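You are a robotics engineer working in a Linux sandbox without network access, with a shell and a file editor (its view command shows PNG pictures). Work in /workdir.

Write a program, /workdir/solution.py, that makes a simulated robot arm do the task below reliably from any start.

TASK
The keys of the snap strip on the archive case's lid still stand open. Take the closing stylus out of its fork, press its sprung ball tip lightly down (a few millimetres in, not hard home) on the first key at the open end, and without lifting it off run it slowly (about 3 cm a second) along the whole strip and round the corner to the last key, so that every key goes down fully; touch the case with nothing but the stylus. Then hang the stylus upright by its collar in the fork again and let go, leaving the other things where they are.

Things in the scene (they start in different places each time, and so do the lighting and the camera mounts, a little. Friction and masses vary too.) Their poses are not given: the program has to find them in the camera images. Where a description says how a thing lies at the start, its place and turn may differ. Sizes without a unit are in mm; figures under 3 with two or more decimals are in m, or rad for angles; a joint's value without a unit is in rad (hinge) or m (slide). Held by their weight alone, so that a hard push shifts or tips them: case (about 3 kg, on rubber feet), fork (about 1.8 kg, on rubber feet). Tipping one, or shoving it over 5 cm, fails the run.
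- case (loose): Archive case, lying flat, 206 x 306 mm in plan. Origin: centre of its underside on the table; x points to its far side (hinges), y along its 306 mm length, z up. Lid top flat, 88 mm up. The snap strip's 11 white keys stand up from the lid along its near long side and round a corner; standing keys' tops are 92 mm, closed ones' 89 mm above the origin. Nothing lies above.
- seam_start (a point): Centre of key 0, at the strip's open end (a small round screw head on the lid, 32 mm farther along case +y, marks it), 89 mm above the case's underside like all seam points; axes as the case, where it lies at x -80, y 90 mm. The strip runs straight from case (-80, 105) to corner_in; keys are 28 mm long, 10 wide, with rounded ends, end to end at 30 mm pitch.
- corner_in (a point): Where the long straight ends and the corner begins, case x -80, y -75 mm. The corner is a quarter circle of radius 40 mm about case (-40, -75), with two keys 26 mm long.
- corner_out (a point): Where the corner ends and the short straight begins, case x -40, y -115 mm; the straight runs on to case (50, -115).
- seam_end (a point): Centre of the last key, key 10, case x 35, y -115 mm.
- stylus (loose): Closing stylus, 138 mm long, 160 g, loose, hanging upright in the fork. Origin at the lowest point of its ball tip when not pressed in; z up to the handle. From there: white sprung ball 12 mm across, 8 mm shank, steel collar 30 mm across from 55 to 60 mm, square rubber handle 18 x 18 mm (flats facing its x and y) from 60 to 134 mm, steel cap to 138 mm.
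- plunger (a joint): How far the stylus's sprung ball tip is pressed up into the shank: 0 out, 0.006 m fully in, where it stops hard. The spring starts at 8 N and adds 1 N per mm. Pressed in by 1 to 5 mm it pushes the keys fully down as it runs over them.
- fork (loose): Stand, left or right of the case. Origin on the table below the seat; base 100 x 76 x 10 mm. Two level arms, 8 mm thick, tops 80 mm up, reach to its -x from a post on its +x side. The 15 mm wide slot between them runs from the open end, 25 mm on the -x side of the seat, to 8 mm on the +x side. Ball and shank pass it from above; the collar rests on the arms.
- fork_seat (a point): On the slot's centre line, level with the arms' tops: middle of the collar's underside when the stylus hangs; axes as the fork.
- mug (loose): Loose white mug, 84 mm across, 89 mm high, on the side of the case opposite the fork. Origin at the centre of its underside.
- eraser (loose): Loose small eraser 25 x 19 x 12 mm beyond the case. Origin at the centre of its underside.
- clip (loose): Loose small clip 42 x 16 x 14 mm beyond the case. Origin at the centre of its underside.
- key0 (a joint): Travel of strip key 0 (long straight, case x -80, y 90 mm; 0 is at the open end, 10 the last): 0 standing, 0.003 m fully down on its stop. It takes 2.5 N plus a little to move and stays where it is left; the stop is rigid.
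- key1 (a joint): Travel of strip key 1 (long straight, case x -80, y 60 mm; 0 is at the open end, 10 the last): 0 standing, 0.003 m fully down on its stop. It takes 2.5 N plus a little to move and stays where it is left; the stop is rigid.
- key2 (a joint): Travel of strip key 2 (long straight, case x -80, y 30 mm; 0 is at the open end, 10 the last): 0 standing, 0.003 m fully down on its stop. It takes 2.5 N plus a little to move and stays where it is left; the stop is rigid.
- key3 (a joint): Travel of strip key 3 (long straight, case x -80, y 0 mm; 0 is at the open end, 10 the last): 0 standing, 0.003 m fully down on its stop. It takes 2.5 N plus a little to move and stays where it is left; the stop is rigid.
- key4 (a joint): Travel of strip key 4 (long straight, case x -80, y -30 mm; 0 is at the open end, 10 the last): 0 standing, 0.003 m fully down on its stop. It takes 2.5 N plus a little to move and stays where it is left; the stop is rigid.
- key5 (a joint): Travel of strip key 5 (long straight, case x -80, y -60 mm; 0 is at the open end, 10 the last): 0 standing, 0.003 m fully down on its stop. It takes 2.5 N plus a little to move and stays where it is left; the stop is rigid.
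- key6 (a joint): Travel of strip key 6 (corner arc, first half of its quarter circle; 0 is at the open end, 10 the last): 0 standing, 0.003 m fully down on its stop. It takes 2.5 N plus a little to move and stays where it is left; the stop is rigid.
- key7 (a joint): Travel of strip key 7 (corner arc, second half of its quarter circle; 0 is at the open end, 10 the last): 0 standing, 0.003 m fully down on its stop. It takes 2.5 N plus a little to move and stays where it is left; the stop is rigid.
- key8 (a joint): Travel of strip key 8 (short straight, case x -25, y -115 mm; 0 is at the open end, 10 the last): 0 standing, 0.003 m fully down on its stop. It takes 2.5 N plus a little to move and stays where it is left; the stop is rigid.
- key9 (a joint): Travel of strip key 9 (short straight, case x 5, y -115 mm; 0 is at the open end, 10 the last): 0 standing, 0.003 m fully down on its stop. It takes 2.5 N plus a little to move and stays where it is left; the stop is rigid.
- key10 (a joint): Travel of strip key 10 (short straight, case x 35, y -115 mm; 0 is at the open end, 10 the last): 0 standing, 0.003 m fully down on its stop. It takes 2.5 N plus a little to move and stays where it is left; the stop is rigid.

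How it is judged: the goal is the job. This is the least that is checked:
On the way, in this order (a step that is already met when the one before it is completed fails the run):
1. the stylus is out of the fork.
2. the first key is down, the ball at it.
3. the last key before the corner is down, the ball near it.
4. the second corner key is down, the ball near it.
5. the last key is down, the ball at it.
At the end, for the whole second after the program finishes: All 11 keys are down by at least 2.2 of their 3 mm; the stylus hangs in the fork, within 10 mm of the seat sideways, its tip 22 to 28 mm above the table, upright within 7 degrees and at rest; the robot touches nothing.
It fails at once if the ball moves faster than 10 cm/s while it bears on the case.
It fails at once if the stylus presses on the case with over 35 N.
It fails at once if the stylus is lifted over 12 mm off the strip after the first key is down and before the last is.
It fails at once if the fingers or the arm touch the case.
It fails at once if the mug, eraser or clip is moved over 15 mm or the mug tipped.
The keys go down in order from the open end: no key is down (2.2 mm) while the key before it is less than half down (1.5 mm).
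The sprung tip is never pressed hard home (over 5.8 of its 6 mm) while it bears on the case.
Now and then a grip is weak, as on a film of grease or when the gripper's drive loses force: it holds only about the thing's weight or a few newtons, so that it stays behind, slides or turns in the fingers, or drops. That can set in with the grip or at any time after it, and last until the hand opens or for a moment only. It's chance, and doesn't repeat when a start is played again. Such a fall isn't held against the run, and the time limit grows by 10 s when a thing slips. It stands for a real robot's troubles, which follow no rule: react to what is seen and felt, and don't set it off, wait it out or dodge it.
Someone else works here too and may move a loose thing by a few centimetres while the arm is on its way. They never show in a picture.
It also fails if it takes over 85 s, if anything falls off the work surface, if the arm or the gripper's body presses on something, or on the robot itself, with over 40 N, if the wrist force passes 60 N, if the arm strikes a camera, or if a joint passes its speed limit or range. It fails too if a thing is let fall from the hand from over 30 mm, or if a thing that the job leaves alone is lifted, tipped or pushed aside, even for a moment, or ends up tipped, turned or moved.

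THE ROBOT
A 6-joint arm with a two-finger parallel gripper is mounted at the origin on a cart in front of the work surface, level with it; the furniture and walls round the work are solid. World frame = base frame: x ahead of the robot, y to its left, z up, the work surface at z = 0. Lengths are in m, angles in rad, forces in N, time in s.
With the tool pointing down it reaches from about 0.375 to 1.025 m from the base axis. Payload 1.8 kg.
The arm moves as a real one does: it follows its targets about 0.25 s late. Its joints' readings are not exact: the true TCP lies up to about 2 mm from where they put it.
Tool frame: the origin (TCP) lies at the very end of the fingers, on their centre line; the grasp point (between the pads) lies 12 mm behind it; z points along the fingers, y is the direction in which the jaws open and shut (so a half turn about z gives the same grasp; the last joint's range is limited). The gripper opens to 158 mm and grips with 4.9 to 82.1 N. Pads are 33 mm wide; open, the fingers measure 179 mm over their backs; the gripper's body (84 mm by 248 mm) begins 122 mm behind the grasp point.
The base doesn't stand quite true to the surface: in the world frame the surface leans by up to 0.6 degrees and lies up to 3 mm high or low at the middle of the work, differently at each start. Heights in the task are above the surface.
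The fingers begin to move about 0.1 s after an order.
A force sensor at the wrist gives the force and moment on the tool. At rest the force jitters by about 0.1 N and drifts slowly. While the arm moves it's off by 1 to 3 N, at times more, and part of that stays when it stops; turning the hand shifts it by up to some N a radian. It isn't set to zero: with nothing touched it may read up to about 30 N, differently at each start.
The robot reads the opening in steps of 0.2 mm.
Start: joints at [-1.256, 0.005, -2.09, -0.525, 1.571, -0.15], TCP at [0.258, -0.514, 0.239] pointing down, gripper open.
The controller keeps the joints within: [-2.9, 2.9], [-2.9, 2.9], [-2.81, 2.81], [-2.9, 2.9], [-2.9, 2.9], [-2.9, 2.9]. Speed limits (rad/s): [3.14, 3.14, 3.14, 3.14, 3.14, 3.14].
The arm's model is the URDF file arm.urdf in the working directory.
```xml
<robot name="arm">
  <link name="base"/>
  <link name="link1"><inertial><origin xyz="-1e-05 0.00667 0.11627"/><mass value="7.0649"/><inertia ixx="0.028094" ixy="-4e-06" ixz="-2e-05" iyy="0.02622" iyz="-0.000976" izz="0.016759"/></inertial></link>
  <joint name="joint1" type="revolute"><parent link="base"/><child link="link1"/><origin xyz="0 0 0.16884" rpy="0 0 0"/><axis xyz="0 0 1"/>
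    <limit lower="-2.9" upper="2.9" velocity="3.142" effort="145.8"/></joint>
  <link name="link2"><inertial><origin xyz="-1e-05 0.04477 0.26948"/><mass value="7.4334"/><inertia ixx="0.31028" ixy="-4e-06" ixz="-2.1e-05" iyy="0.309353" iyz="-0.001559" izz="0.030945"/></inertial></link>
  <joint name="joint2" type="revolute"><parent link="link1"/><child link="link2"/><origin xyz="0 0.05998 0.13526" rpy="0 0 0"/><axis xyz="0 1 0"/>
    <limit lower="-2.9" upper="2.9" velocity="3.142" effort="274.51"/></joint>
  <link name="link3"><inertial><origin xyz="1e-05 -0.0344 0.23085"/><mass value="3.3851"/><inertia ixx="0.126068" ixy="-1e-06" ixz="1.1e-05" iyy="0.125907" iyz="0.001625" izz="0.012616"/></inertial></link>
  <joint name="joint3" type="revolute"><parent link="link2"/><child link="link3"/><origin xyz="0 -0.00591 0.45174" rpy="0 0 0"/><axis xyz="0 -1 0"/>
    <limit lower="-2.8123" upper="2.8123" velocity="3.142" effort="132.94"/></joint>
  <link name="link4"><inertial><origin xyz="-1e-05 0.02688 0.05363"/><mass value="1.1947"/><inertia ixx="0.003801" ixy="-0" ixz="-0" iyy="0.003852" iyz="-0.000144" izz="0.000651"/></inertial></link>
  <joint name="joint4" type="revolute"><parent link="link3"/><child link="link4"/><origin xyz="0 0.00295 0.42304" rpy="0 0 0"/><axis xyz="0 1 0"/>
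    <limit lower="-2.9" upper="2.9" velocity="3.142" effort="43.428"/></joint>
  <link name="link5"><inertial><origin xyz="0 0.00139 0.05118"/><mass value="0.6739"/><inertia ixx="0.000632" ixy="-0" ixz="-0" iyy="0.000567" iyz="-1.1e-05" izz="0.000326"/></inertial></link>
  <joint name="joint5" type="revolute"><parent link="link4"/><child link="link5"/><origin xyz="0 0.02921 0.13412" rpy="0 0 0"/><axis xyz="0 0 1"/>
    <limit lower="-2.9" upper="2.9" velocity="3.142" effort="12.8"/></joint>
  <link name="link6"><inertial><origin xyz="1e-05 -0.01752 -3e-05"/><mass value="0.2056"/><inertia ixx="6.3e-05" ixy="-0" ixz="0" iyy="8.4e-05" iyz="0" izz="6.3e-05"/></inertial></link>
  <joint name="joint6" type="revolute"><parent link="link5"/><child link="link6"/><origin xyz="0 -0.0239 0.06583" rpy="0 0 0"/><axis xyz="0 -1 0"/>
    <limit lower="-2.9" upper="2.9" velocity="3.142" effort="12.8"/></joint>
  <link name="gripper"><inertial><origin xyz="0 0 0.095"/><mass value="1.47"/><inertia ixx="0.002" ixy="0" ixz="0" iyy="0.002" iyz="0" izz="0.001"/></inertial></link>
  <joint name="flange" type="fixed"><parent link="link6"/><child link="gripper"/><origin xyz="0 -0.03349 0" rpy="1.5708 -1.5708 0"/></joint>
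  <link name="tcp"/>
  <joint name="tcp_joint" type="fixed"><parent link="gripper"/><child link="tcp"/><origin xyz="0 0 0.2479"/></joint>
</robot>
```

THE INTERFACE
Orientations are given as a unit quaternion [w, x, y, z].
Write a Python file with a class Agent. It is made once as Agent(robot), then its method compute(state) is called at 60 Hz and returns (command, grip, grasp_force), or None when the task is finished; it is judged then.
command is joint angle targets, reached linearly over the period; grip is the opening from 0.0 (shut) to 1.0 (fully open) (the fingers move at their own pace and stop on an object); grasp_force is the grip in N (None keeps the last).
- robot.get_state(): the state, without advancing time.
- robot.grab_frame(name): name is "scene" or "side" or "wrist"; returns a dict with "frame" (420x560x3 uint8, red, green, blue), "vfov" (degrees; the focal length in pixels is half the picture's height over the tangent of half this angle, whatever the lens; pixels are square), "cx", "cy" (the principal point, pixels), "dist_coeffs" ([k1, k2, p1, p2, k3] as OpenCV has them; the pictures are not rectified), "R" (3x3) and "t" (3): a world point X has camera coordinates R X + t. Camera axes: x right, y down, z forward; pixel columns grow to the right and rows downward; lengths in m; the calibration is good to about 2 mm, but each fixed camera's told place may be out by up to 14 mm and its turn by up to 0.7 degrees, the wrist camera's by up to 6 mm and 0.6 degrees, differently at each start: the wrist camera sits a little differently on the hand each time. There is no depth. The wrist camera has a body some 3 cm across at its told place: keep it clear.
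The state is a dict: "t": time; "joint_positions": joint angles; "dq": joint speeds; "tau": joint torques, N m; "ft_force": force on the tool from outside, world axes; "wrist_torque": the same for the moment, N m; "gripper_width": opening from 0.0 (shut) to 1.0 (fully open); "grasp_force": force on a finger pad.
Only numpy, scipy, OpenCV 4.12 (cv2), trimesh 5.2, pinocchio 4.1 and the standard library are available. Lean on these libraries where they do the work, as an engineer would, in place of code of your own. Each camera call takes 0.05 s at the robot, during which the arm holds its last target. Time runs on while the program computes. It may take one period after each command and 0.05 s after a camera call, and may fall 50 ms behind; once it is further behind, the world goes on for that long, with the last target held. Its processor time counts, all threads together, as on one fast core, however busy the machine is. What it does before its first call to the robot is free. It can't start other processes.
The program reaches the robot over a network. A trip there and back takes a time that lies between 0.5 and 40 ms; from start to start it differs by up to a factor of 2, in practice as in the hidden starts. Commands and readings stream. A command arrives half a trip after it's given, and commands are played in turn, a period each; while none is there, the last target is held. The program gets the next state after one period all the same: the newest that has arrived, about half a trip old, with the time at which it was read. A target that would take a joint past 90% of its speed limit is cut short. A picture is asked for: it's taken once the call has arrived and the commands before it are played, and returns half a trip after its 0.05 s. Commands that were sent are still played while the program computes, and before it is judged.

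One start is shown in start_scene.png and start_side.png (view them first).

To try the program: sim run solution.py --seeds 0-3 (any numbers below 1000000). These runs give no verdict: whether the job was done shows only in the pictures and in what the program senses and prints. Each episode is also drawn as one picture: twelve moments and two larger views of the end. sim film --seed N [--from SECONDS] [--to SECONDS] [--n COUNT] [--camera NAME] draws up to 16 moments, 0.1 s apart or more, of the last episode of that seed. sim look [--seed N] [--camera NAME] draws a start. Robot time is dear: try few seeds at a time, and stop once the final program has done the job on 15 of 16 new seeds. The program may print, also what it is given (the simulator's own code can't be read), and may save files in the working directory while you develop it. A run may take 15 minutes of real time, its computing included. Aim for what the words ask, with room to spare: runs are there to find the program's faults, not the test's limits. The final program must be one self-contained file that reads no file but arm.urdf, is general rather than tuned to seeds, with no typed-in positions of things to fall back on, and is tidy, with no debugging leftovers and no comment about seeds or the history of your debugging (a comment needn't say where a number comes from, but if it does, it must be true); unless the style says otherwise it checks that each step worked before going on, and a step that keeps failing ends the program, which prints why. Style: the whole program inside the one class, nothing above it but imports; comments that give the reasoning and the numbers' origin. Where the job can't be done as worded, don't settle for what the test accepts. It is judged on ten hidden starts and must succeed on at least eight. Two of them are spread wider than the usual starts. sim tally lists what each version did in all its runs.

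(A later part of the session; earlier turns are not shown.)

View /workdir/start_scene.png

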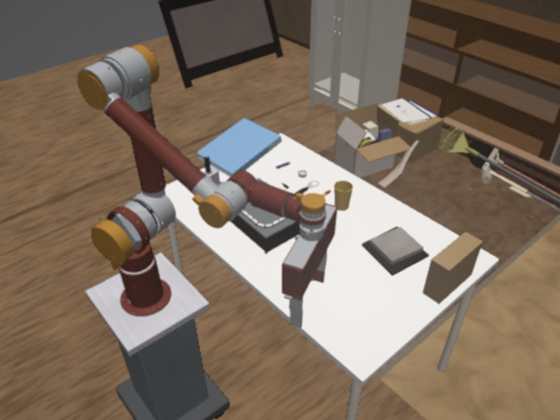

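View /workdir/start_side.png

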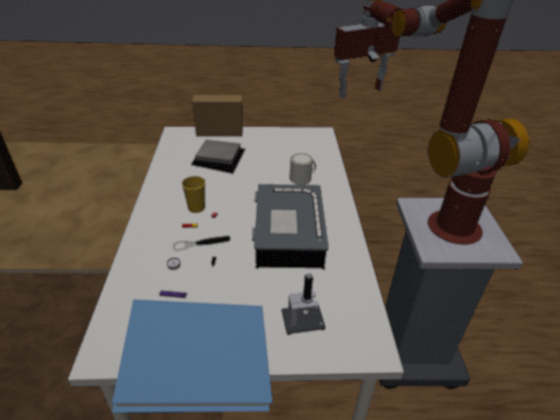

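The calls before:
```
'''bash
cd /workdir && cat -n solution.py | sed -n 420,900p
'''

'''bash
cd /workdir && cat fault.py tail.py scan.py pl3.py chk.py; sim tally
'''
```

```text
   420	        seen = self.find_keys(view)
   421	        if seen is None:
   422	            return None
   423	        fit = least_squares(lambda p: self.key_errors(seen, self.case @ self.pose(p[0], p[1], rz=p[2])), np.zeros(3))
   424	        if np.sqrt(np.mean(fit.fun ** 2)) > 1.5:
   425	            return None
   426	        before = self.over(s, 0)
   427	        self.case = self.case @ self.pose(fit.x[0], fit.x[1], rz=fit.x[2])
   428	        self.closed[seen.index] = [self.key_is_down(view, key) for key in seen.index]
   429	        return np.linalg.norm((self.over(s, 0) - before)[:3, 3])
   430	
   431	    # -------------------------------------------------------------------------------- seeing the fork and stylus
   432	
   433	    def outline(self, view, solid, hidden_by):
   434	        """Points 3 px apart on the visible outline of a convex solid, and the outward normals in the picture."""
   435	        flat = self.project(view, solid)
   436	        hull = cv2.convexHull(flat.astype(np.float32), returnPoints=False).ravel()
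   437	        hull = np.r_[hull, hull[0]]
   438	        sides = np.diff(flat[hull], axis=0)
   439	        lengths = np.linalg.norm(sides, axis=1)
   440	        run = np.r_[0, np.cumsum(lengths)]
   441	        at = np.arange(1.0, run[-1], 3.0)
   442	        side = np.searchsorted(run, at) - 1
   443	        share = ((at - run[side]) / lengths[side])[:, None]
   444	        points = solid[hull[side]] * (1 - share) + solid[hull[side + 1]] * share
   445	        normals = sides[side][:, ::-1] * (1, -1) / lengths[side, None]
   446	        mask = self.clear_of(view, hidden_by)
   447	        cols, rows = np.clip(self.project(view, points).round().astype(int), 0, np.array(mask.shape[::-1]) - 1).T
   448	        seen = mask[rows, cols] > 0
   449	        return points[seen], normals[seen]
   450	
   451	    def fit_outlines(self, view, place, spread, parts, others, reaches):
   452	        """Pulls a thing's outlines onto the picture's edges, searching less far (reaches, px) in each round.
   453	
   454	        place turns parameters into the thing's pose and spread is their prior spread. A part is (solid, shade, own
   455	        solids that hide it), with shade 1 for lighter than its surroundings, -1 for darker, 0 for either; others are
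   456	        further solids in the way. Returns the pose and, for each part, the share of its outline that lies on an edge.
   457	        """
   458	        p = np.zeros(len(spread))
   459	        smooth = cv2.GaussianBlur(view.gray, (0, 0), 0.7)
   460	        for reach in reaches:
   461	            T = place(p * spread)
   462	            found = [self.outline(view, self.apply(T, solid), [self.apply(T, o) for o in own] + others)
   463	                     for solid, _, own in parts]
   464	            points, normals = (np.concatenate(a) for a in zip(*found))
   465	            if len(points) < 12:
   466	                return T, np.zeros(len(parts))
   467	            part = np.repeat(np.arange(len(parts)), [len(f[0]) for f in found])
   468	            shade = np.array([shade for _, shade, _ in parts])[part, None]
   469	            pixels, local = self.project(view, points), self.apply(np.linalg.inv(T), points)
   470	
   471	            # The steepest change along each normal, favouring near ones; a parabola places it between the samples.
   472	            steps = np.arange(-reach - 1, reach + 1.1, 0.5)
   473	            profiles = self.sample(smooth, pixels[:, None] + steps[:, None] * normals[:, None])
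   474	            slope = np.gradient(profiles, 0.5, axis=1) / (profiles.mean(axis=1, keepdims=True) + 20)
   475	            slope = np.where(shade == 0, np.abs(slope), -shade * slope)
   476	            peak = (slope * (1 - 0.5 * (steps / (reach + 1)) ** 2))[:, 1:-1].argmax(axis=1) + 1
   477	            a, b, c = (slope[np.arange(len(peak)), peak + k] for k in (-1, 0, 1))
   478	            offset = steps[peak] + 0.5 * np.clip(0.5 * (c - a) / np.maximum(2 * b - a - c, 1e-6), -1, 1)
   479	            edge = b > 0.025
   480	
   481	            def errors(p):
   482	                moved = self.project(view, self.apply(place(p * spread), local))
   483	                return ((moved - pixels) * normals).sum(axis=1) - offset
   484	
   485	            p = least_squares(lambda p: np.r_[errors(p)[edge], 0.3 * p], p, loss="cauchy",
   486	                              f_scale=max(0.6, reach / 4), max_nfev=6).x
   487	        good = edge & (np.abs(errors(p)) < 1.2)
   488	        return place(p * spread), np.array([good[part == i].sum() / max((part == i).sum(), 8) for i in range(len(parts))])
   489	
   490	    def fit_fork(self, view, guess, hidden=False):
   491	        """The fork's pose near guess and how well it fits, or (None, 0).
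   492	
   493	        When the hand hides much of it, its height is kept and its base alone has to fit.
   494	        """
   495	        hanging = [solid + (0, 0, self.HANG) for solid in (self.handle, self.collar)] if self.held is None else []
   496	        parts = [(self.fork_base, -1, [self.fork_top] + hanging), (self.fork_top, 0, [self.fork_slot] + hanging)]
   497	        spread = np.array([0.02, 0.02, 0.0 if hidden else 0.001, 0.3])
   498	        fork, support = self.fit_outlines(view, lambda p: guess @ self.pose(*p[:3], rz=p[3]), spread, parts,
   499	                                          self.in_the_way(view), (10, 6, 3, 2))
   500	        # Something of another size would fit only at another height than the table's.
   501	        sound = support[0] > 0.7 and (hidden or support[1] > 0.5) and abs(fork[2, 3] - self.case[2, 3]) < 0.015
   502	        return (fork, support.sum()) if sound else (None, 0)
   503	
   504	    def find_fork(self, view):
   505	        """Seeks the dark 100 x 76 mm base in a plan view of the table, then fits the whole fork to the best spots."""
   506	        cell, size = 0.003, 240
   507	        corner = view.hand[:2, 3] - cell * size / 2
   508	        ix, iy = np.meshgrid(np.arange(size), np.arange(size))
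   509	        table = np.dstack([corner[0] + cell * ix, corner[1] + cell * iy, np.full(ix.shape, self.case[2, 3] + 0.007)])
   510	        plan = self.sample(np.log(view.gray[:self.BODY_ROW] + 20), self.project(view, table))
   511	        slope = np.dstack(np.gradient(cv2.GaussianBlur(plan, (0, 0), 1.0))[::-1])
   512	        slope /= np.linalg.norm(slope, axis=2, keepdims=True) + 0.05         # direction counts, contrast hardly
   513	        rim = np.array([(x, 0.038 * s, 0, s) for x in np.linspace(-0.046, 0.046, 16) for s in (-1, 1)]
   514	                       + [(0.05 * s, y, s, 0) for y in np.linspace(-0.034, 0.034, 12) for s in (-1, 1)])
   515	        angles, scores = np.radians(np.arange(-90, 90, 7.5)), []
   516	        for angle in angles:
   517	            R = self.pose(rz=angle)[:2, :2]
   518	            kernel = np.zeros((45, 45, 2), np.float32)
   519	            cols, rows = (rim[:, :2] @ R.T / cell + 22).round().astype(int).T
   520	            kernel[rows, cols] = rim[:, 2:] @ R.T / len(rim)
   521	            scores.append(sum(cv2.filter2D(slope[..., k], -1, kernel[..., k]) for k in (0, 1)))
   522	        score, angle = np.max(scores, axis=0), angles[np.argmax(scores, axis=0)]
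   523	        for _ in range(3):
   524	            row, col = np.unravel_index(score.argmax(), score.shape)
   525	            if score[row, col] < 0.45:
   526	                break
   527	            centre = self.pose(*(corner + cell * np.array([col, row])), self.case[2, 3], rz=angle[row, col])
   528	            # The base looks the same after a half turn. The top plate tells the two apart, or the last pose does.
   529	            guesses = [centre @ self.pose(rz=flip) @ self.pose(x=-0.005) for flip in (0, np.pi)]
   530	            fits = [self.fit_fork(view, g) for g in guesses if self.fork is None or g[:3, 0] @ self.fork[:3, 0] >= 0]
   531	            fork, _ = max(fits, key=lambda fit: fit[1])
   532	            if fork is not None:
   533	                return fork
   534	            cv2.circle(score, (int(col), int(row)), 12, 0, -1)
   535	        return None
   536	
   537	    def fit_hanging(self, view):
   538	        """The pose of the stylus in the fork, or None. It may be turned, or hang some way along the slot."""
   539	        seat = self.fork @ self.pose(z=self.HANG)
   540	        parts = [(self.handle, -1, []), (self.cap, 1, [])]
   541	        fits = [self.fit_outlines(view, lambda p: seat @ self.pose(p[0] + x, p[1], rz=p[2] + turn) @ self.swing(*p[3:]),
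   542	                                  np.array([0.005, 0.005, 0.5, 0.005, 0.005]), parts, self.fingers(view), (10, 5, 3, 2))
   543	                for x, turn in ((0, 0), (0, -0.5), (0, 0.5), (-0.008, 0), (-0.016, 0))]
   544	        stylus, support = max(fits, key=lambda fit: fit[1].sum())
   545	        return stylus if support.min() > 0.6 else None
   546	
   547	    def fit_held(self, view, fresh=False):
   548	        """The stylus's pose in the tool frame, or None. The pads fix its yaw and roll.
   549	
   550	        Sliding along the pads looks much like shifting across them. In a fresh grip the lengthwise place is known;
   551	        later on, sliding is the likelier of the two.
   552	        """
   553	        foot, above_foot = self.handle[self.handle[:, 2] < 0.1], np.maximum(self.handle, (-1, -1, 0.075))
   554	        # On the camera's side the cap's wall makes a second edge, which comes and goes with the light: leave it out.
   555	        wall = self.cap[self.cap @ (0.95, 0.3, 0) > 0.003] * (1.1, 1.1, 1)
   556	        parts = [(self.cap, 1, [wall]), (self.handle, -1, [self.cap]), (foot, -1, [above_foot])]
   557	
   558	        def fit(guess, across, along, reaches):
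   559	            return self.fit_outlines(view, lambda p: view.hand @ guess @ self.pose(*p[:3]) @ self.swing(0, p[3]),
   560	                                     np.array([across, 0.0005, along, 0.03]), parts, self.fingers(view), reaches)
   561	
   562	        stylus, support = fit(self.held, 0.003, 0.0, (6, 3, 2)) if fresh else fit(self.held, 0.0003, 0.01, (6, 3, 2))
   563	        beyond = (self.DOWN @ np.linalg.inv(view.hand) @ stylus)[2, 3] + self.COLLAR_TOP
   564	        if beyond > 0:                          # the collar cannot pass the fingertips, so it has shifted after all
   565	            stylus, support = fit(np.linalg.inv(view.hand) @ stylus @ self.pose(z=-beyond), 0.003, 0.0, (6, 3, 2))
   566	        if np.any(support < (0.45, 0.6, 0.5)):
   567	            # It has moved far: seek the light cap in its black rim all over the plane between the pads.
   568	            x, z = (a.ravel() for a in np.meshgrid(np.arange(-0.05, 0.05, 0.001), np.arange(0.0, 0.086, 0.003)))
   569	            rings = np.c_[x, 0 * x, z][:, None] + np.r_[self.disc(0.005, 0)[::2], self.disc(0.0083, 0)[::2]]
   570	            shade = np.log(self.sample(view.gray, self.project(view, self.apply(view.hand @ self.DOWN, rings))) + 20)
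   571	            best = (shade[:, :12].min(axis=1) - shade[:, :12].std(axis=1) - shade[:, 12:].mean(axis=1)).argmax()
   572	            pitch = np.arctan2(x[best], max(z[best] - 0.012, 0.01))          # as if turned about the grasp point
   573	            guesses = [self.DOWN @ self.pose(x[best], 0, z[best], ry=pitch + extra) @ self.pose(z=-self.CAP_TOP)
   574	                       for extra in np.arange(-0.32, 0.33, 0.08)]
   575	            fits = [(stylus, support)] + [fit(guess, 0.003, 0.002, (8, 4, 2)) for guess in guesses]
   576	            stylus, support = max(fits, key=lambda f: f[1].sum())
   577	        return np.linalg.inv(view.hand) @ stylus if support[0] > 0.45 and support[1] > 0.5 else None
   578	
   579	    def slipped(self, view):
   580	        """Whether the stylus has moved in the fingers; if so its new pose is taken over."""
   581	        if view.width < 0.010:
   582	            self.held = None
   583	            raise self.Stop("the stylus has fallen from the hand")
   584	        held = self.fit_held(view)
   585	        if held is None:
   586	            return False
   587	        # Sliding and turning move the collar and the cap up or down the picture (the cap by 1.2 px for each mm slid);
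   588	        # sideways movement is only the pads flexing under the drag.
   589	        marks = np.array([(0, 0, self.COLLAR_TOP), (0, 0, self.CAP_TOP)])
   590	        before, now = (self.project(view, self.apply(view.hand @ T, marks)) for T in (self.held, held))
   591	        if np.abs(now - before)[:, 1].max() < 2.0:
   592	            return False
   593	        if not self.weak:
   594	            self.say("the stylus has slipped in the fingers")
   595	        self.held, self.weak = held, True
   596	        return True
   597	
   598	    # ----------------------------------------------------------------------------------- step 1: finding things
   599	
   600	    def survey(self):
   601	        # Viewpoints over the near part of the table, high enough to see some 0.7 m of its width.
   602	        views, seen = [], None
   603	        for x, y in ((0.47, -0.22), (0.47, 0.0), (0.47, 0.22), (0.62, 0.0)):
   604	            yield from self.move(self.pose(x, y, 0.34) @ self.DOWN, speed=0.35)
   605	            views.append(self.look())
   606	            seen = self.find_keys(views[-1])
   607	            if seen:
   608	                break
   609	        else:
   610	            raise self.Stop("the strip's keys are not in sight")
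   611	
   612	        # Turning the hand shows how far the camera sits to the side of its told place, tilting how far along the hand.
   613	        for needed in (4, 3, 3):
   614	            middle = seen.case @ self.pose(-0.03, -0.02, self.KEY_UP)
   615	            sightings = []
   616	            for turn, tilt in ((-1.1, 0.0), (0.0, 0.5), (0.0, -0.25), (1.1, 0.0)):
   617	                stand = middle @ self.pose(ry=tilt, rz=turn) @ self.pose(-0.06, 0, 0.20)
   618	                yield from self.move(stand @ self.DOWN, speed=0.3)
   619	                sightings += filter(None, [self.find_keys(self.look())])
   620	            seen = sightings[-1] if sightings else seen
   621	            if len(sightings) >= needed and self.calibrate(sightings):
   622	                break
   623	            self.say("the views of the keys do not agree; looking again")
   624	        else:
   625	            raise self.Stop("the camera could not be calibrated on the keys")
   626	
   627	        # The fork stands left or right of the case, and may be in the first picture already.
   628	        self.fork = self.find_fork(views[0])
   629	        for ahead, aside in ((-0.09, 0.32), (-0.09, -0.32), (0.0, -0.45), (0.0, 0.45)):
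   630	            if self.fork is None:
   631	                yield from self.move(self.pose(*(self.case[:2, 3] + (ahead, aside)), 0.32) @ self.DOWN, speed=0.3)
   632	                self.fork = self.find_fork(self.look())
< truncated lines 214-226 >
... @ self.target)
   646	        raise self.Stop("the fork is no longer in sight")
   647	
   648	    # -------------------------------------------------------------------------------- step 2: taking the stylus
   649	
   650	    def grasp_pose(self, stylus):
   651	        """The hand with its fingertips on the collar and its pads along the flats nearest the slot's direction."""
   652	        turn = (self.yaw(np.linalg.inv(self.fork) @ stylus) + np.pi / 4) % (np.pi / 2) - np.pi / 4
   653	        return self.pose(*self.apply(stylus, np.array([0, 0, self.COLLAR_TOP])), rz=self.yaw(self.fork) + turn) @ self.DOWN
   654	
   655	    def reach_stylus(self):
   656	        """Comes down round the handle in three stages, going on only when a picture confirms the aim."""
   657	        # Height of the fingertips over the collar (the first clears the cap), opening, speed, error of aim allowed.
   658	        stages = ((0.10, 0.12, 0.3, 0.010), (0.03, 0.12, 0.1, 0.005), (0.008, 0.06, 0.05, 0.002))
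   659	        grasp = self.grasp_pose(self.fork @ self.pose(z=self.HANG))
   660	        stage = 0 if self.target[2, 3] > grasp[2, 3] + 0.05 else 1
   661	        for _ in range(9):
   662	            height, self.opening, speed, allowed = stages[stage]
   663	            if not (yield from self.move(self.pose(z=height) @ grasp, speed=speed, guard=8 if stage else None)):
   664	                yield from self.rise(0.1, speed=0.1)
   665	                stage = 0
   666	                continue
   667	            view = self.look() if stage == 2 else (yield from self.locate_fork())    # low down, fingers hide the fork
   668	            stylus = self.fit_hanging(view)
   669	            if stylus is None:
   670	                stage = max(stage - 1, 0)
   671	                continue
   672	            before, grasp = grasp, self.grasp_pose(stylus)
   673	            off = np.linalg.norm((grasp - before)[:2, 3])
   674	            if off < allowed and stage == 2:
   675	                return
   676	            if off < allowed:
   677	                stage += 1
   678	            elif stage == 2:
   679	                stage = 1
   680	            elif off > 0.035 and stage == 1:    # too far to step sideways with the handle between the fingers
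   681	                yield from self.rise(0.07, speed=0.1)
   682	                stage = 0
   683	        raise self.Stop("could not get the fingers round the stylus")
   684	
   685	    def grip_stylus(self):
   686	        """Grips the hanging stylus and lifts it 12 mm, still over its seat. False if it did not come along firmly."""
   687	        self.opening = 0.024                    # clear of the 18 mm handle, but over the 30 mm collar
   688	        yield from self.wait(0.2)
   689	        if not (yield from self.feel_down(0.014)):
   690	            return False
   691	        self.hanging_z = self.target[2, 3] - self.COLLAR_TOP
   692	        yield from self.rise(self.COLLAR_GAP)
   693	        yield from self.jaws(0.0)
   694	        if not 0.015 < self.width() < 0.0195:
   695	            return False
   696	        self.held, self.weak = self.DOWN @ self.pose(z=-self.COLLAR_TOP - self.COLLAR_GAP), False
   697	        self.held = self.fit_held(self.look(), fresh=True)
   698	        if self.held is None:
   699	            return False
   700	        free = yield from self.rise(0.012, speed=0.04, guard=10)
   701	        if not self.slipped(self.look()) and free and self.gripping():
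   702	            return True
   703	        yield from self.seat()
   704	        return False
   705	
   706	    def take(self):
   707	        for _ in range(4):
   708	            yield from self.reach_stylus()
   709	            if (yield from self.grip_stylus()):
   710	                break
   711	            self.say("the grip did not hold; gripping again")
   712	            yield from self.jaws(0.06)
   713	            self.held = None
   714	        else:
   715	            raise self.Stop("the stylus will not stay in the fingers")
   716	        # Out by the open end, where the shank has 3.5 mm to spare on each side; the ball going up would have 1.5 mm.
   717	        yield from self.move(self.pose(*(-0.038 * self.fork[:3, 0])) @ self.target, speed=0.05, settle=False)
   718	        yield from self.clear_the_lid()
   719	
   720	    def clear_the_lid(self):
   721	        """Rises to the carrying height, as the stylus is then seen to sit in the fingers."""
   722	        for _ in range(3):
   723	            short = self.case[2, 3] + self.KEY_UP + self.CARRY - (self.target @ self.held)[2, 3]
   724	            if short < 0.005:
   725	                return
   726	            yield from self.rise(short, speed=0.12, settle=False)
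   727	            yield from self.wait(0.3)
   728	            self.slipped(self.look())
   729	
   730	    # -------------------------------------------------------------------------------- step 3: closing the strip
   731	
   732	    def hover(self, s, height):
   733	        """Brings the ball over the strip at s, but 12 mm outside it so that the keys there are in full view."""
   734	        for _ in range(5):
   735	            yield from self.carry(self.over(s, height, aside=-0.012))
   736	            view = self.look()
   737	            slipped, shift = self.slipped(view), self.update_case(view, s)
   738	            if shift is None:                   # from beside the long straight's middle the whole strip shows
   739	                yield from self.carry(self.over(0.09, height, aside=-0.035))
   740	                self.update_case(self.look(), s)
   741	            elif shift < 0.004 and not slipped:
   742	                return
   743	        raise self.Stop("could not bring the ball over the strip")
   744	
   745	    def watch(self, s, must_see):
   746	        """One picture to check both the case and the grip. Returns whether the stylus has slipped."""
   747	        view = self.look()
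   748	        slipped, shift = self.slipped(view), self.update_case(view, s)
   749	        if must_see if shift is None else shift > 0.003:
   750	            raise self.CaseMoved
   751	        return slipped
   752	
   753	    def press(self, s):
   754	        """Lowers the ball at 5 mm/s until the spring is pressed in, watching all the way.
   755	
   756	        A key gives at 2.5 N and the spring only at 8 N, so 7 N means that the key is down on its stop.
   757	        """
   758	        height, tick = self.height_over(s, self.target), 0
   759	        while self.push() < 7.0:
   760	            if height < -0.016:
   761	                raise self.Stop("the ball does not meet the strip")
   762	            if self.preload is None and self.push() > 1.5:
   763	                self.begin_contact()
   764	            # A picture every 1.25 mm: too soon for a wrong key to go down if the case has just been moved.
   765	            if tick % 15 == 0 and self.watch(s, must_see=s == 0):
   766	                height = self.height_over(s, self.target)
   767	                yield from self.carry(self.over(s, height), speed=0.015, settle=False)
   768	            height, tick = height - 0.005 * self.DT, tick + 1
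   769	            self.command(self.over(s, height) @ np.linalg.inv(self.held))
   770	            yield
   771	        if self.preload is None:
   772	            self.begin_contact()
   773	        self.level = self.height_over(s, self.hand()) - 0.001 * (self.PRESS - max(self.push(), 8.0))
   774	        yield from self.carry(self.over(s, self.level), speed=0.015, settle=False)
   775	        yield from self.wait(0.35)
   776	
   777	    def renew_grip(self):
   778	        """Opens the hand a little and shuts it, while the spring holds the stylus between the key and the fingertips.
   779	
   780	        If the stylus bears the push although its collar is well below the fingertips, the grip is sound again.
   781	        """
   782	        if (self.DOWN @ self.held)[2, 3] > -self.COLLAR_TOP - 0.012 or not self.gripping():
   783	            self.say("gripping afresh on the strip")
   784	            # Briefly, so that it has no time to tip, and shutting gently, so that the ball is not flicked sideways.
   785	            # At 24 mm the fingertips are still over the 30 mm collar.
   786	            for self.opening in np.r_[np.full(7, 0.024), np.linspace(0.023, 0.017, 8)]:
   787	                yield
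   788	            yield from self.jaws(0.0)
   789	            held = self.fit_held(self.look(), fresh=True)
   790	            self.held = self.held if held is None else held
   791	        self.weak = False
   792	
   793	    def engage(self, s):
   794	        """Leaves the ball pressed on the strip at s, in a sound grip."""
   795	        for _ in range(5):
   796	            yield from self.press(s)
   797	            if self.watch(s, must_see=s == 0) or self.push() < 7.0:
   798	                continue
   799	            if self.gripping() and not self.weak:
   800	                return
   801	            yield from self.renew_grip()
   802	        raise self.Stop("the stylus will not stay pressed on the strip")
   803	
   804	    def pace(self, s):
   805	        """35 mm/s on a key, slower where the ball climbs out of a groove between keys; 26 mm/s over all.
   806	
   807	        The ball sticks in each groove while the wrist winds up, and then jumps. That happens with the target about
   808	        6 mm past the groove, and is worst on the long straight, which runs the way the wrist is softest.
   809	        """
   810	        jumps = (self.KEY_AT[1:] + self.KEY_AT[:-1]) / 2 + 0.006
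   811	        slowest = np.where(jumps < self.LONG, 0.009, 0.015)
   812	        return 0.035 - ((0.035 - slowest) * np.exp(-((s - jumps) / 0.004) ** 2)).max()
   813	
   814	    def stroke(self, s):
   815	        """Runs the ball from s to the last key, or until the grip gives way. Returns where it has got to."""
   816	        end, case, first_level = self.KEY_AT[-1], self.case, self.level
   817	        speed, drag, trail = 0.0, 3.5, [s]      # the drag starts at its usual value, N, and follows the measured one
   818	        looks = [at for at in self.KEY_AT[[2, 5, 8]] + 0.003 if at > s]      # between them these show keys 0 to 6
   819	        while s < end:
   820	            speed = min(speed + 0.15 * self.DT, self.pace(s), np.sqrt(0.2 * (end - s)) + 0.002)
   821	            s = min(s + speed * self.DT, end)
   822	            trail = trail[-15:] + [s]
   823	            # Corrections from the pictures are blended in over half a second.
   824	            case = case @ pin.exp6(pin.log6(np.linalg.inv(case) @ self.case) * (self.DT / 0.5)).homogeneous
   825	            stylus = case @ self.strip(s) @ self.pose(z=self.level)
   826	            ahead = -stylus[:3, 1]
   827	            drag += (np.clip((self.zero - self.force()) @ ahead, 1, 7) - drag) * self.DT / 2.0
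   828	            self.load += (-drag * ahead - self.load) * self.DT / 0.15
   829	            # The lid's lean is known only roughly and the force sensor drifts, so the height heeds both of them.
   830	            self.level += 0.8 * self.DT * (0.001 * (self.push(20) - self.PRESS) - 0.3 * (self.level - first_level))
   831	            self.command(stylus @ np.linalg.inv(self.held))
   832	            yield
   833	            if looks and s > looks[0]:
   834	                looks.pop(0)
   835	                self.watch(s, must_see=False)
   836	            if self.weak or self.push(6) < 6.0 or not self.gripping():
   837	                # The arm runs on for 0.25 s; bring it back over the place where the ball was.
   838	                self.say("the grip has given way on the strip")
   839	                self.load, s = np.zeros(3), trail[0]
   840	                yield from self.carry(self.over(s, self.level), speed=0.03, settle=False)
   841	                break
   842	        else:
   843	            yield from self.wait(0.2)
   844	        self.load = np.zeros(3)                 # unwinds the wrist, so that the ball does not skid when lifted
   845	        yield from self.wait(0.4)
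   846	        return s
   847	
   848	    def lift_off(self):
   849	        """Leaves the ball 7 mm over a closed key: clear of standing ones, and within the 12 mm allowed."""
   850	        self.load = np.zeros(3)
   851	        yield from self.rise(0.004, speed=0.01, settle=False)
   852	        self.preload = None
   853	        yield from self.rise(0.0045, speed=0.02)
   854	
   855	    def trace(self, s):
   856	        """Presses the ball down at s, runs it to the last key and lifts it off, renewing the grip where it gives way."""
   857	        yield from self.carry(self.over(s, 0.004), speed=0.05)
   858	        self.zero = self.force(8)
   859	        for _ in range(6):
   860	            yield from self.engage(s)
   861	            if s < self.KEY_AT[-1]:
   862	                s = yield from self.stroke(s)
   863	            if not self.slipped(self.look()) and not self.weak and self.push() > 7.0 and s == self.KEY_AT[-1]:
   864	                yield from self.lift_off()
   865	                if not self.slipped(self.look()) and self.gripping():
   866	                    return
   867	        raise self.Stop("the stylus keeps slipping on the strip")
   868	
   869	    def close_strip(self):
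   870	        s, height = 0.0, self.CARRY
   871	        for _ in range(4):
   872	            yield from self.hover(s, height)
   873	            if self.closed.all():
   874	                return
   875	            try:
   876	                yield from self.trace(s)
   877	                yield from self.carry(self.over(self.KEY_AT[-1], 0.006, aside=-0.012), speed=0.05)
   878	                self.update_case(self.look(), s)
   879	                if self.closed.all():
   880	                    return
   881	                self.say(f"keys {np.flatnonzero(~self.closed)} are not seen to be down")
   882	            except self.CaseMoved:
   883	                self.say("the case has been moved")
   884	                yield from self.lift_off()
   885	            s, height = self.KEY_AT[self.closed.argmin()], 0.005
   886	        raise self.Stop("not all the keys went down")
   887	
   888	    # ------------------------------------------------------------------------------- step 4: hanging the stylus
   889	
   890	    def seat(self):
   891	        """Lowers the stylus until its collar is felt to rest on the fork's arms."""
   892	        above = (self.target @ self.held)[2, 3] - self.hanging_z
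   893	        yield from self.rise(min(0.005 - above, 0), speed=0.03)
   894	        felt = yield from self.feel_down(0.018)
   895	        yield from self.wait(0.25)
   896	        return felt
   897	
   898	    def enter_fork(self):
   899	        """Brings the shank in by the slot's open end, with the collar 12 mm over the arms."""
   900	        for _ in range(6):
```

```text
_B3=Agent
class Agent(_B3):
    """Test harness: PLAN = [(method, delay, pad force, duration or None, hidden)]"""
    _plan=None;_on=None
    def _arm(s,name):
        if s._plan is None: s._plan=[list(p) for p in PLAN];s._due=[]
        for p in s._plan:
            if p[0]==name: s._due.append((s.state['t']+p[1],)+tuple(p[2:]));p[0]=None;break
    def fit_held(s,v,**k):
        if k: s._arm('grip')
        return super().fit_held(v,**k)
    def clear_the_lid(s): s._arm('rise');return super().clear_the_lid()
    def hover(s,*a): s._arm('hover');return super().hover(*a)
    def stroke(s,*a): s._arm('stroke');return super().stroke(*a)
    def lift_off(s): s._arm('lift');return super().lift_off()
    def hang(s): s._arm('hang');return super().hang()
    def enter_fork(s): s._arm('enter');return super().enter_fork()
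    def compute(s,st):
        s._arm('')
        if s._due and st['t']>s._due[0][0]: s._on=s._due.pop(0);s.say('## fault %s'%(s._on,))
        if s._on and s._on[3]: st=dict(st,grasp_force=45.)
        r=super().compute(st)
        if s._on and (s.opening>.019 or (s._on[2] and st['t']>s._on[0]+s._on[2])): s._on=None;s.say('## fault over')
        if s._on and r: return r[0],(.01802-s._on[1]/31000)/.158,4.9
        return r

_Base = Agent
class Agent(_Base):
    def __init__(s, robot):
        s._log=[]; s._views=[]; s._raw=[]
        outer=s
        class R:
            def get_state(_): return robot.get_state()
            def grab_frame(_, n):
                f=robot.grab_frame(n); outer._raw.append((n,outer.state['t'],f)); return f
        super().__init__(R())
    def look(s,*a,**k):
        v=super().look(*a,**k); v.t=s.state['t']
        s._views.append(dict(vars(v), gray=v.gray.astype(np.uint8), mount=s.mount, zoom=s.zoom, case=s.case, fork=s.fork, held=s.held, closed=s.closed.copy()))
        return v
    def update_case(s,v,x):
        r=super().update_case(v,x)
        if r is None or r>.002: s.say('.. case shift %s'%r)
        return r
    def fit_held(s,v,**k):
        r=super().fit_held(v,**k)
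        if r is None: s.say('.. held None')
        return r
    def slipped(s,v):
        r=super().slipped(v)
        if r: s.say('.. held %s pitch %.1f'%(((s.DOWN@s.held)[:3,3]*1e3).round(1),np.degrees((s.DOWN@s.held)[0,2])))
        return r
    def fit_hanging(s,v):
        r=super().fit_hanging(v)
        if r is None or s.closed.any(): s.say('.. hanging %s'%(None if r is None else (np.linalg.inv(s.fork)@r)[:2,2:].T.round(4).tolist()))
        return r
    def _dump(s):
        import pickle
        pickle.dump(dict(log=s._log,views=s._views,raw=s._raw),open(s._name,'wb'))
    def compute(s, st):
        if not s._log:
            import os
            for n in range(999):
                s._name='d/r%03d.pkl'%n
                try: os.close(os.open(s._name,os.O_CREAT|os.O_EXCL,0o644)); break
                except FileExistsError: pass
            print(s._name)
        try: r=super().compute(st)
        except Exception:
            import traceback; print(traceback.format_exc()); r=None
        s._log.append(dict(st,sent=None if r is None else r[0],want=s.q,expected=s.expected,target=s.target,opening=s.opening,hand=s.hand()))
        if r is None or 84.5<st['t']<84.53: s._dump()
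        return r
from lib import *
import sys
for n in map(int,sys.argv[1:]):
    try: L=load(n)['log']
    except Exception: continue
    t=np.array([l['t'] for l in L]);gf=np.array([l['grasp_force'] for l in L]);o=np.array([l['opening'] for l in L]);w=np.array([l['gripper_width'] for l in L])*158
    shut=np.convolve(o<.001,np.ones(20))[:len(o)]==20;low=shut&(gf<50);e=np.flatnonzero(np.diff(np.r_[0,low,0]));g=np.flatnonzero(np.diff(np.r_[0,shut,0]))
    print(n,'grips',t[g[::2]].round(1),'dips',[(float(t[a].round(1)),float((t[b-1]-t[a]).round(2)),float(gf[a:b].min().round(1)),float(w[a:b].max().round(1))) for a,b in zip(e[::2],e[1::2])])
from lib import *
import sys,pinocchio as pin
from scipy.signal import find_peaks
rows=[];T=np.arange(0,17,1/60)
for n in map(int,sys.argv[1:]):
    D=load(n);L=D['log'];t=np.array([l['t'] for l in L]);F=np.array([l['ft_force'] for l in L])
    VV=[v for v in D['views'] if v['held'] is not None]
    if not VV: continue
    f0=np.median(F[(t>VV[0]['t'])&(t<VV[0]['t']+4),2]);k=np.nonzero((np.convolve(F[:,2]-f0,np.ones(20)/20,'same')>6)&(t>VV[0]['t']))[0]
    if not len(k): continue
    t0=t[k[0]]-1.5;m=(t>t0)&(t<t0+17);L=[l for l,x in zip(L,m) if x];t=t[m];F=F[m]-F[m][:10].mean(0)
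    a,_=at([v for v in VV if v['t']>t0][0]);S=np.arange(-.02,.33,.0002);P=np.array([a.strip(s) for s in S]);A=[];W=[]
    for l in L:
        v=([v for v in VV if v['t']<l['t']] or VV)[-1];v2=([v for v in VV if v['t']>l['t']] or VV[-1:])[0]
        p=(np.linalg.inv(v2['case'])@l['hand']@v2['held'])[:3,3];i=np.linalg.norm(P[:,:2,3]-p[:2],axis=1).argmin();e=np.linalg.inv(P[i])@np.r_[p,1];A.append((S[i]*1e3,e[0]*1e3,e[2]*1e3))
        J=pin.computeFrameJacobian(a.model,a.data,l['joint_positions'],a.tcp,pin.LOCAL_WORLD_ALIGNED);u=J@l['dq'];W.append(np.linalg.norm(u[:3]+np.cross(u[3:],l['hand'][:3,:3]@a.held[:3,3]))*1e3)
    A=np.array(A);c=F[:,2]>2;W=np.array(W)*c;d=(F[:,2]>7.5)&(A[:,0]>3);sm=np.convolve(F[:,2],np.ones(15)/15,'same');dd=d&(A[:,0]<300);tt=t[dd]
    print(n,'t0 %.1f'%t0,'lat %.1f %.1f'%(A[d,1].min(),A[d,1].max()),'Fz %.1f %.1f'%(sm[dd].min(),sm[dd].max()),'v %.1f'%(297/(tt[-1]-tt[0])),'drag %.1f'%np.median(np.linalg.norm(F[dd,:2],axis=1)),'peaks',W[find_peaks(W,height=58,distance=8)[0]].round().astype(int).tolist())
    I=lambda y:np.interp(T,t-t0,y)
    rows+=[('run %d: Fz(r) lat(g) -h(b)'%n,np.c_[I(F[:,2]),I(A[:,1]*c),I(-A[:,2].clip(None,0))]),('speed',I(W))]
plot(T,rows[:8],H=210,W=1800)
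import re,sys
s=open('solution.py').read();compile(s,'s','exec');import solution
used=set(re.findall(r'self\.(\w+)',s));ok=set(dir(solution.Agent))|{n for l in s.splitlines() if re.search(r'[^=!<>]= ',l) for n in re.findall(r'self\.(\w+)',re.split(r' = (?=[^=]*$)',l)[0])}
print('undefined',used-ok,'unused',[n for n in dir(solution.Agent) if n[0]!='_' and len(re.findall(r'\b'+n+r'\b',s))<2]);sys.exit(bool(used-ok))
versions 1-4: 4 runs
version 5, dev.py: 4 runs, on seeds 2-5; peak wrist force 15 N, highest fall 0 mm, largest shift of a thing to be left alone 0 mm
version 6, dev.py: 4 runs, on seeds 6-9; peak wrist force 3 N, highest fall 0 mm, largest shift of a thing to be left alone 0 mm
version 7, dev.py: 2 runs, on seeds 6-7; peak wrist force 23 N, highest fall 0 mm, largest shift of a thing to be left alone 0 mm
version 8, dev.py: 3 runs, on seeds 8-10; peak wrist force 12 N, highest fall 0 mm, largest shift of a thing to be left alone 0 mm
version 9, dev.py: 4 runs, on seeds 9-12; peak wrist force 12 N, highest fall 0 mm, largest shift of a thing to be left alone 0 mm
version 10, dev.py: 1 runs, on seeds 12; peak wrist force 5 N, highest fall 0 mm, largest shift of a thing to be left alone 0 mm
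version 11, f1.py: 1 runs, on seeds 13; peak wrist force 11 N, highest fall 0 mm, largest shift of a thing to be left alone 0 mm
version 12, f2.py: 1 runs, on seeds 14; peak wrist force 12 N, highest fall 0 mm, largest shift of a thing to be left alone 0 mm
version 13, f3.py: 1 runs, on seeds 15; peak wrist force 12 N, highest fall 72 mm, largest shift of a thing to be left alone 0 mm
version 14, f1.py: 1 runs, on seeds 16; peak wrist force 11 N, highest fall 0 mm, largest shift of a thing to be left alone 0 mm
version 15, f2.py: 1 runs, on seeds 17; peak wrist force 12 N, highest fall 280 mm, largest shift of a thing to be left alone 0 mm
version 16, f3.py: 1 runs, on seeds 18; peak wrist force 28 N, highest fall 51 mm, largest shift of a thing to be left alone 0 mm
The program as it stands hasn't run.
```

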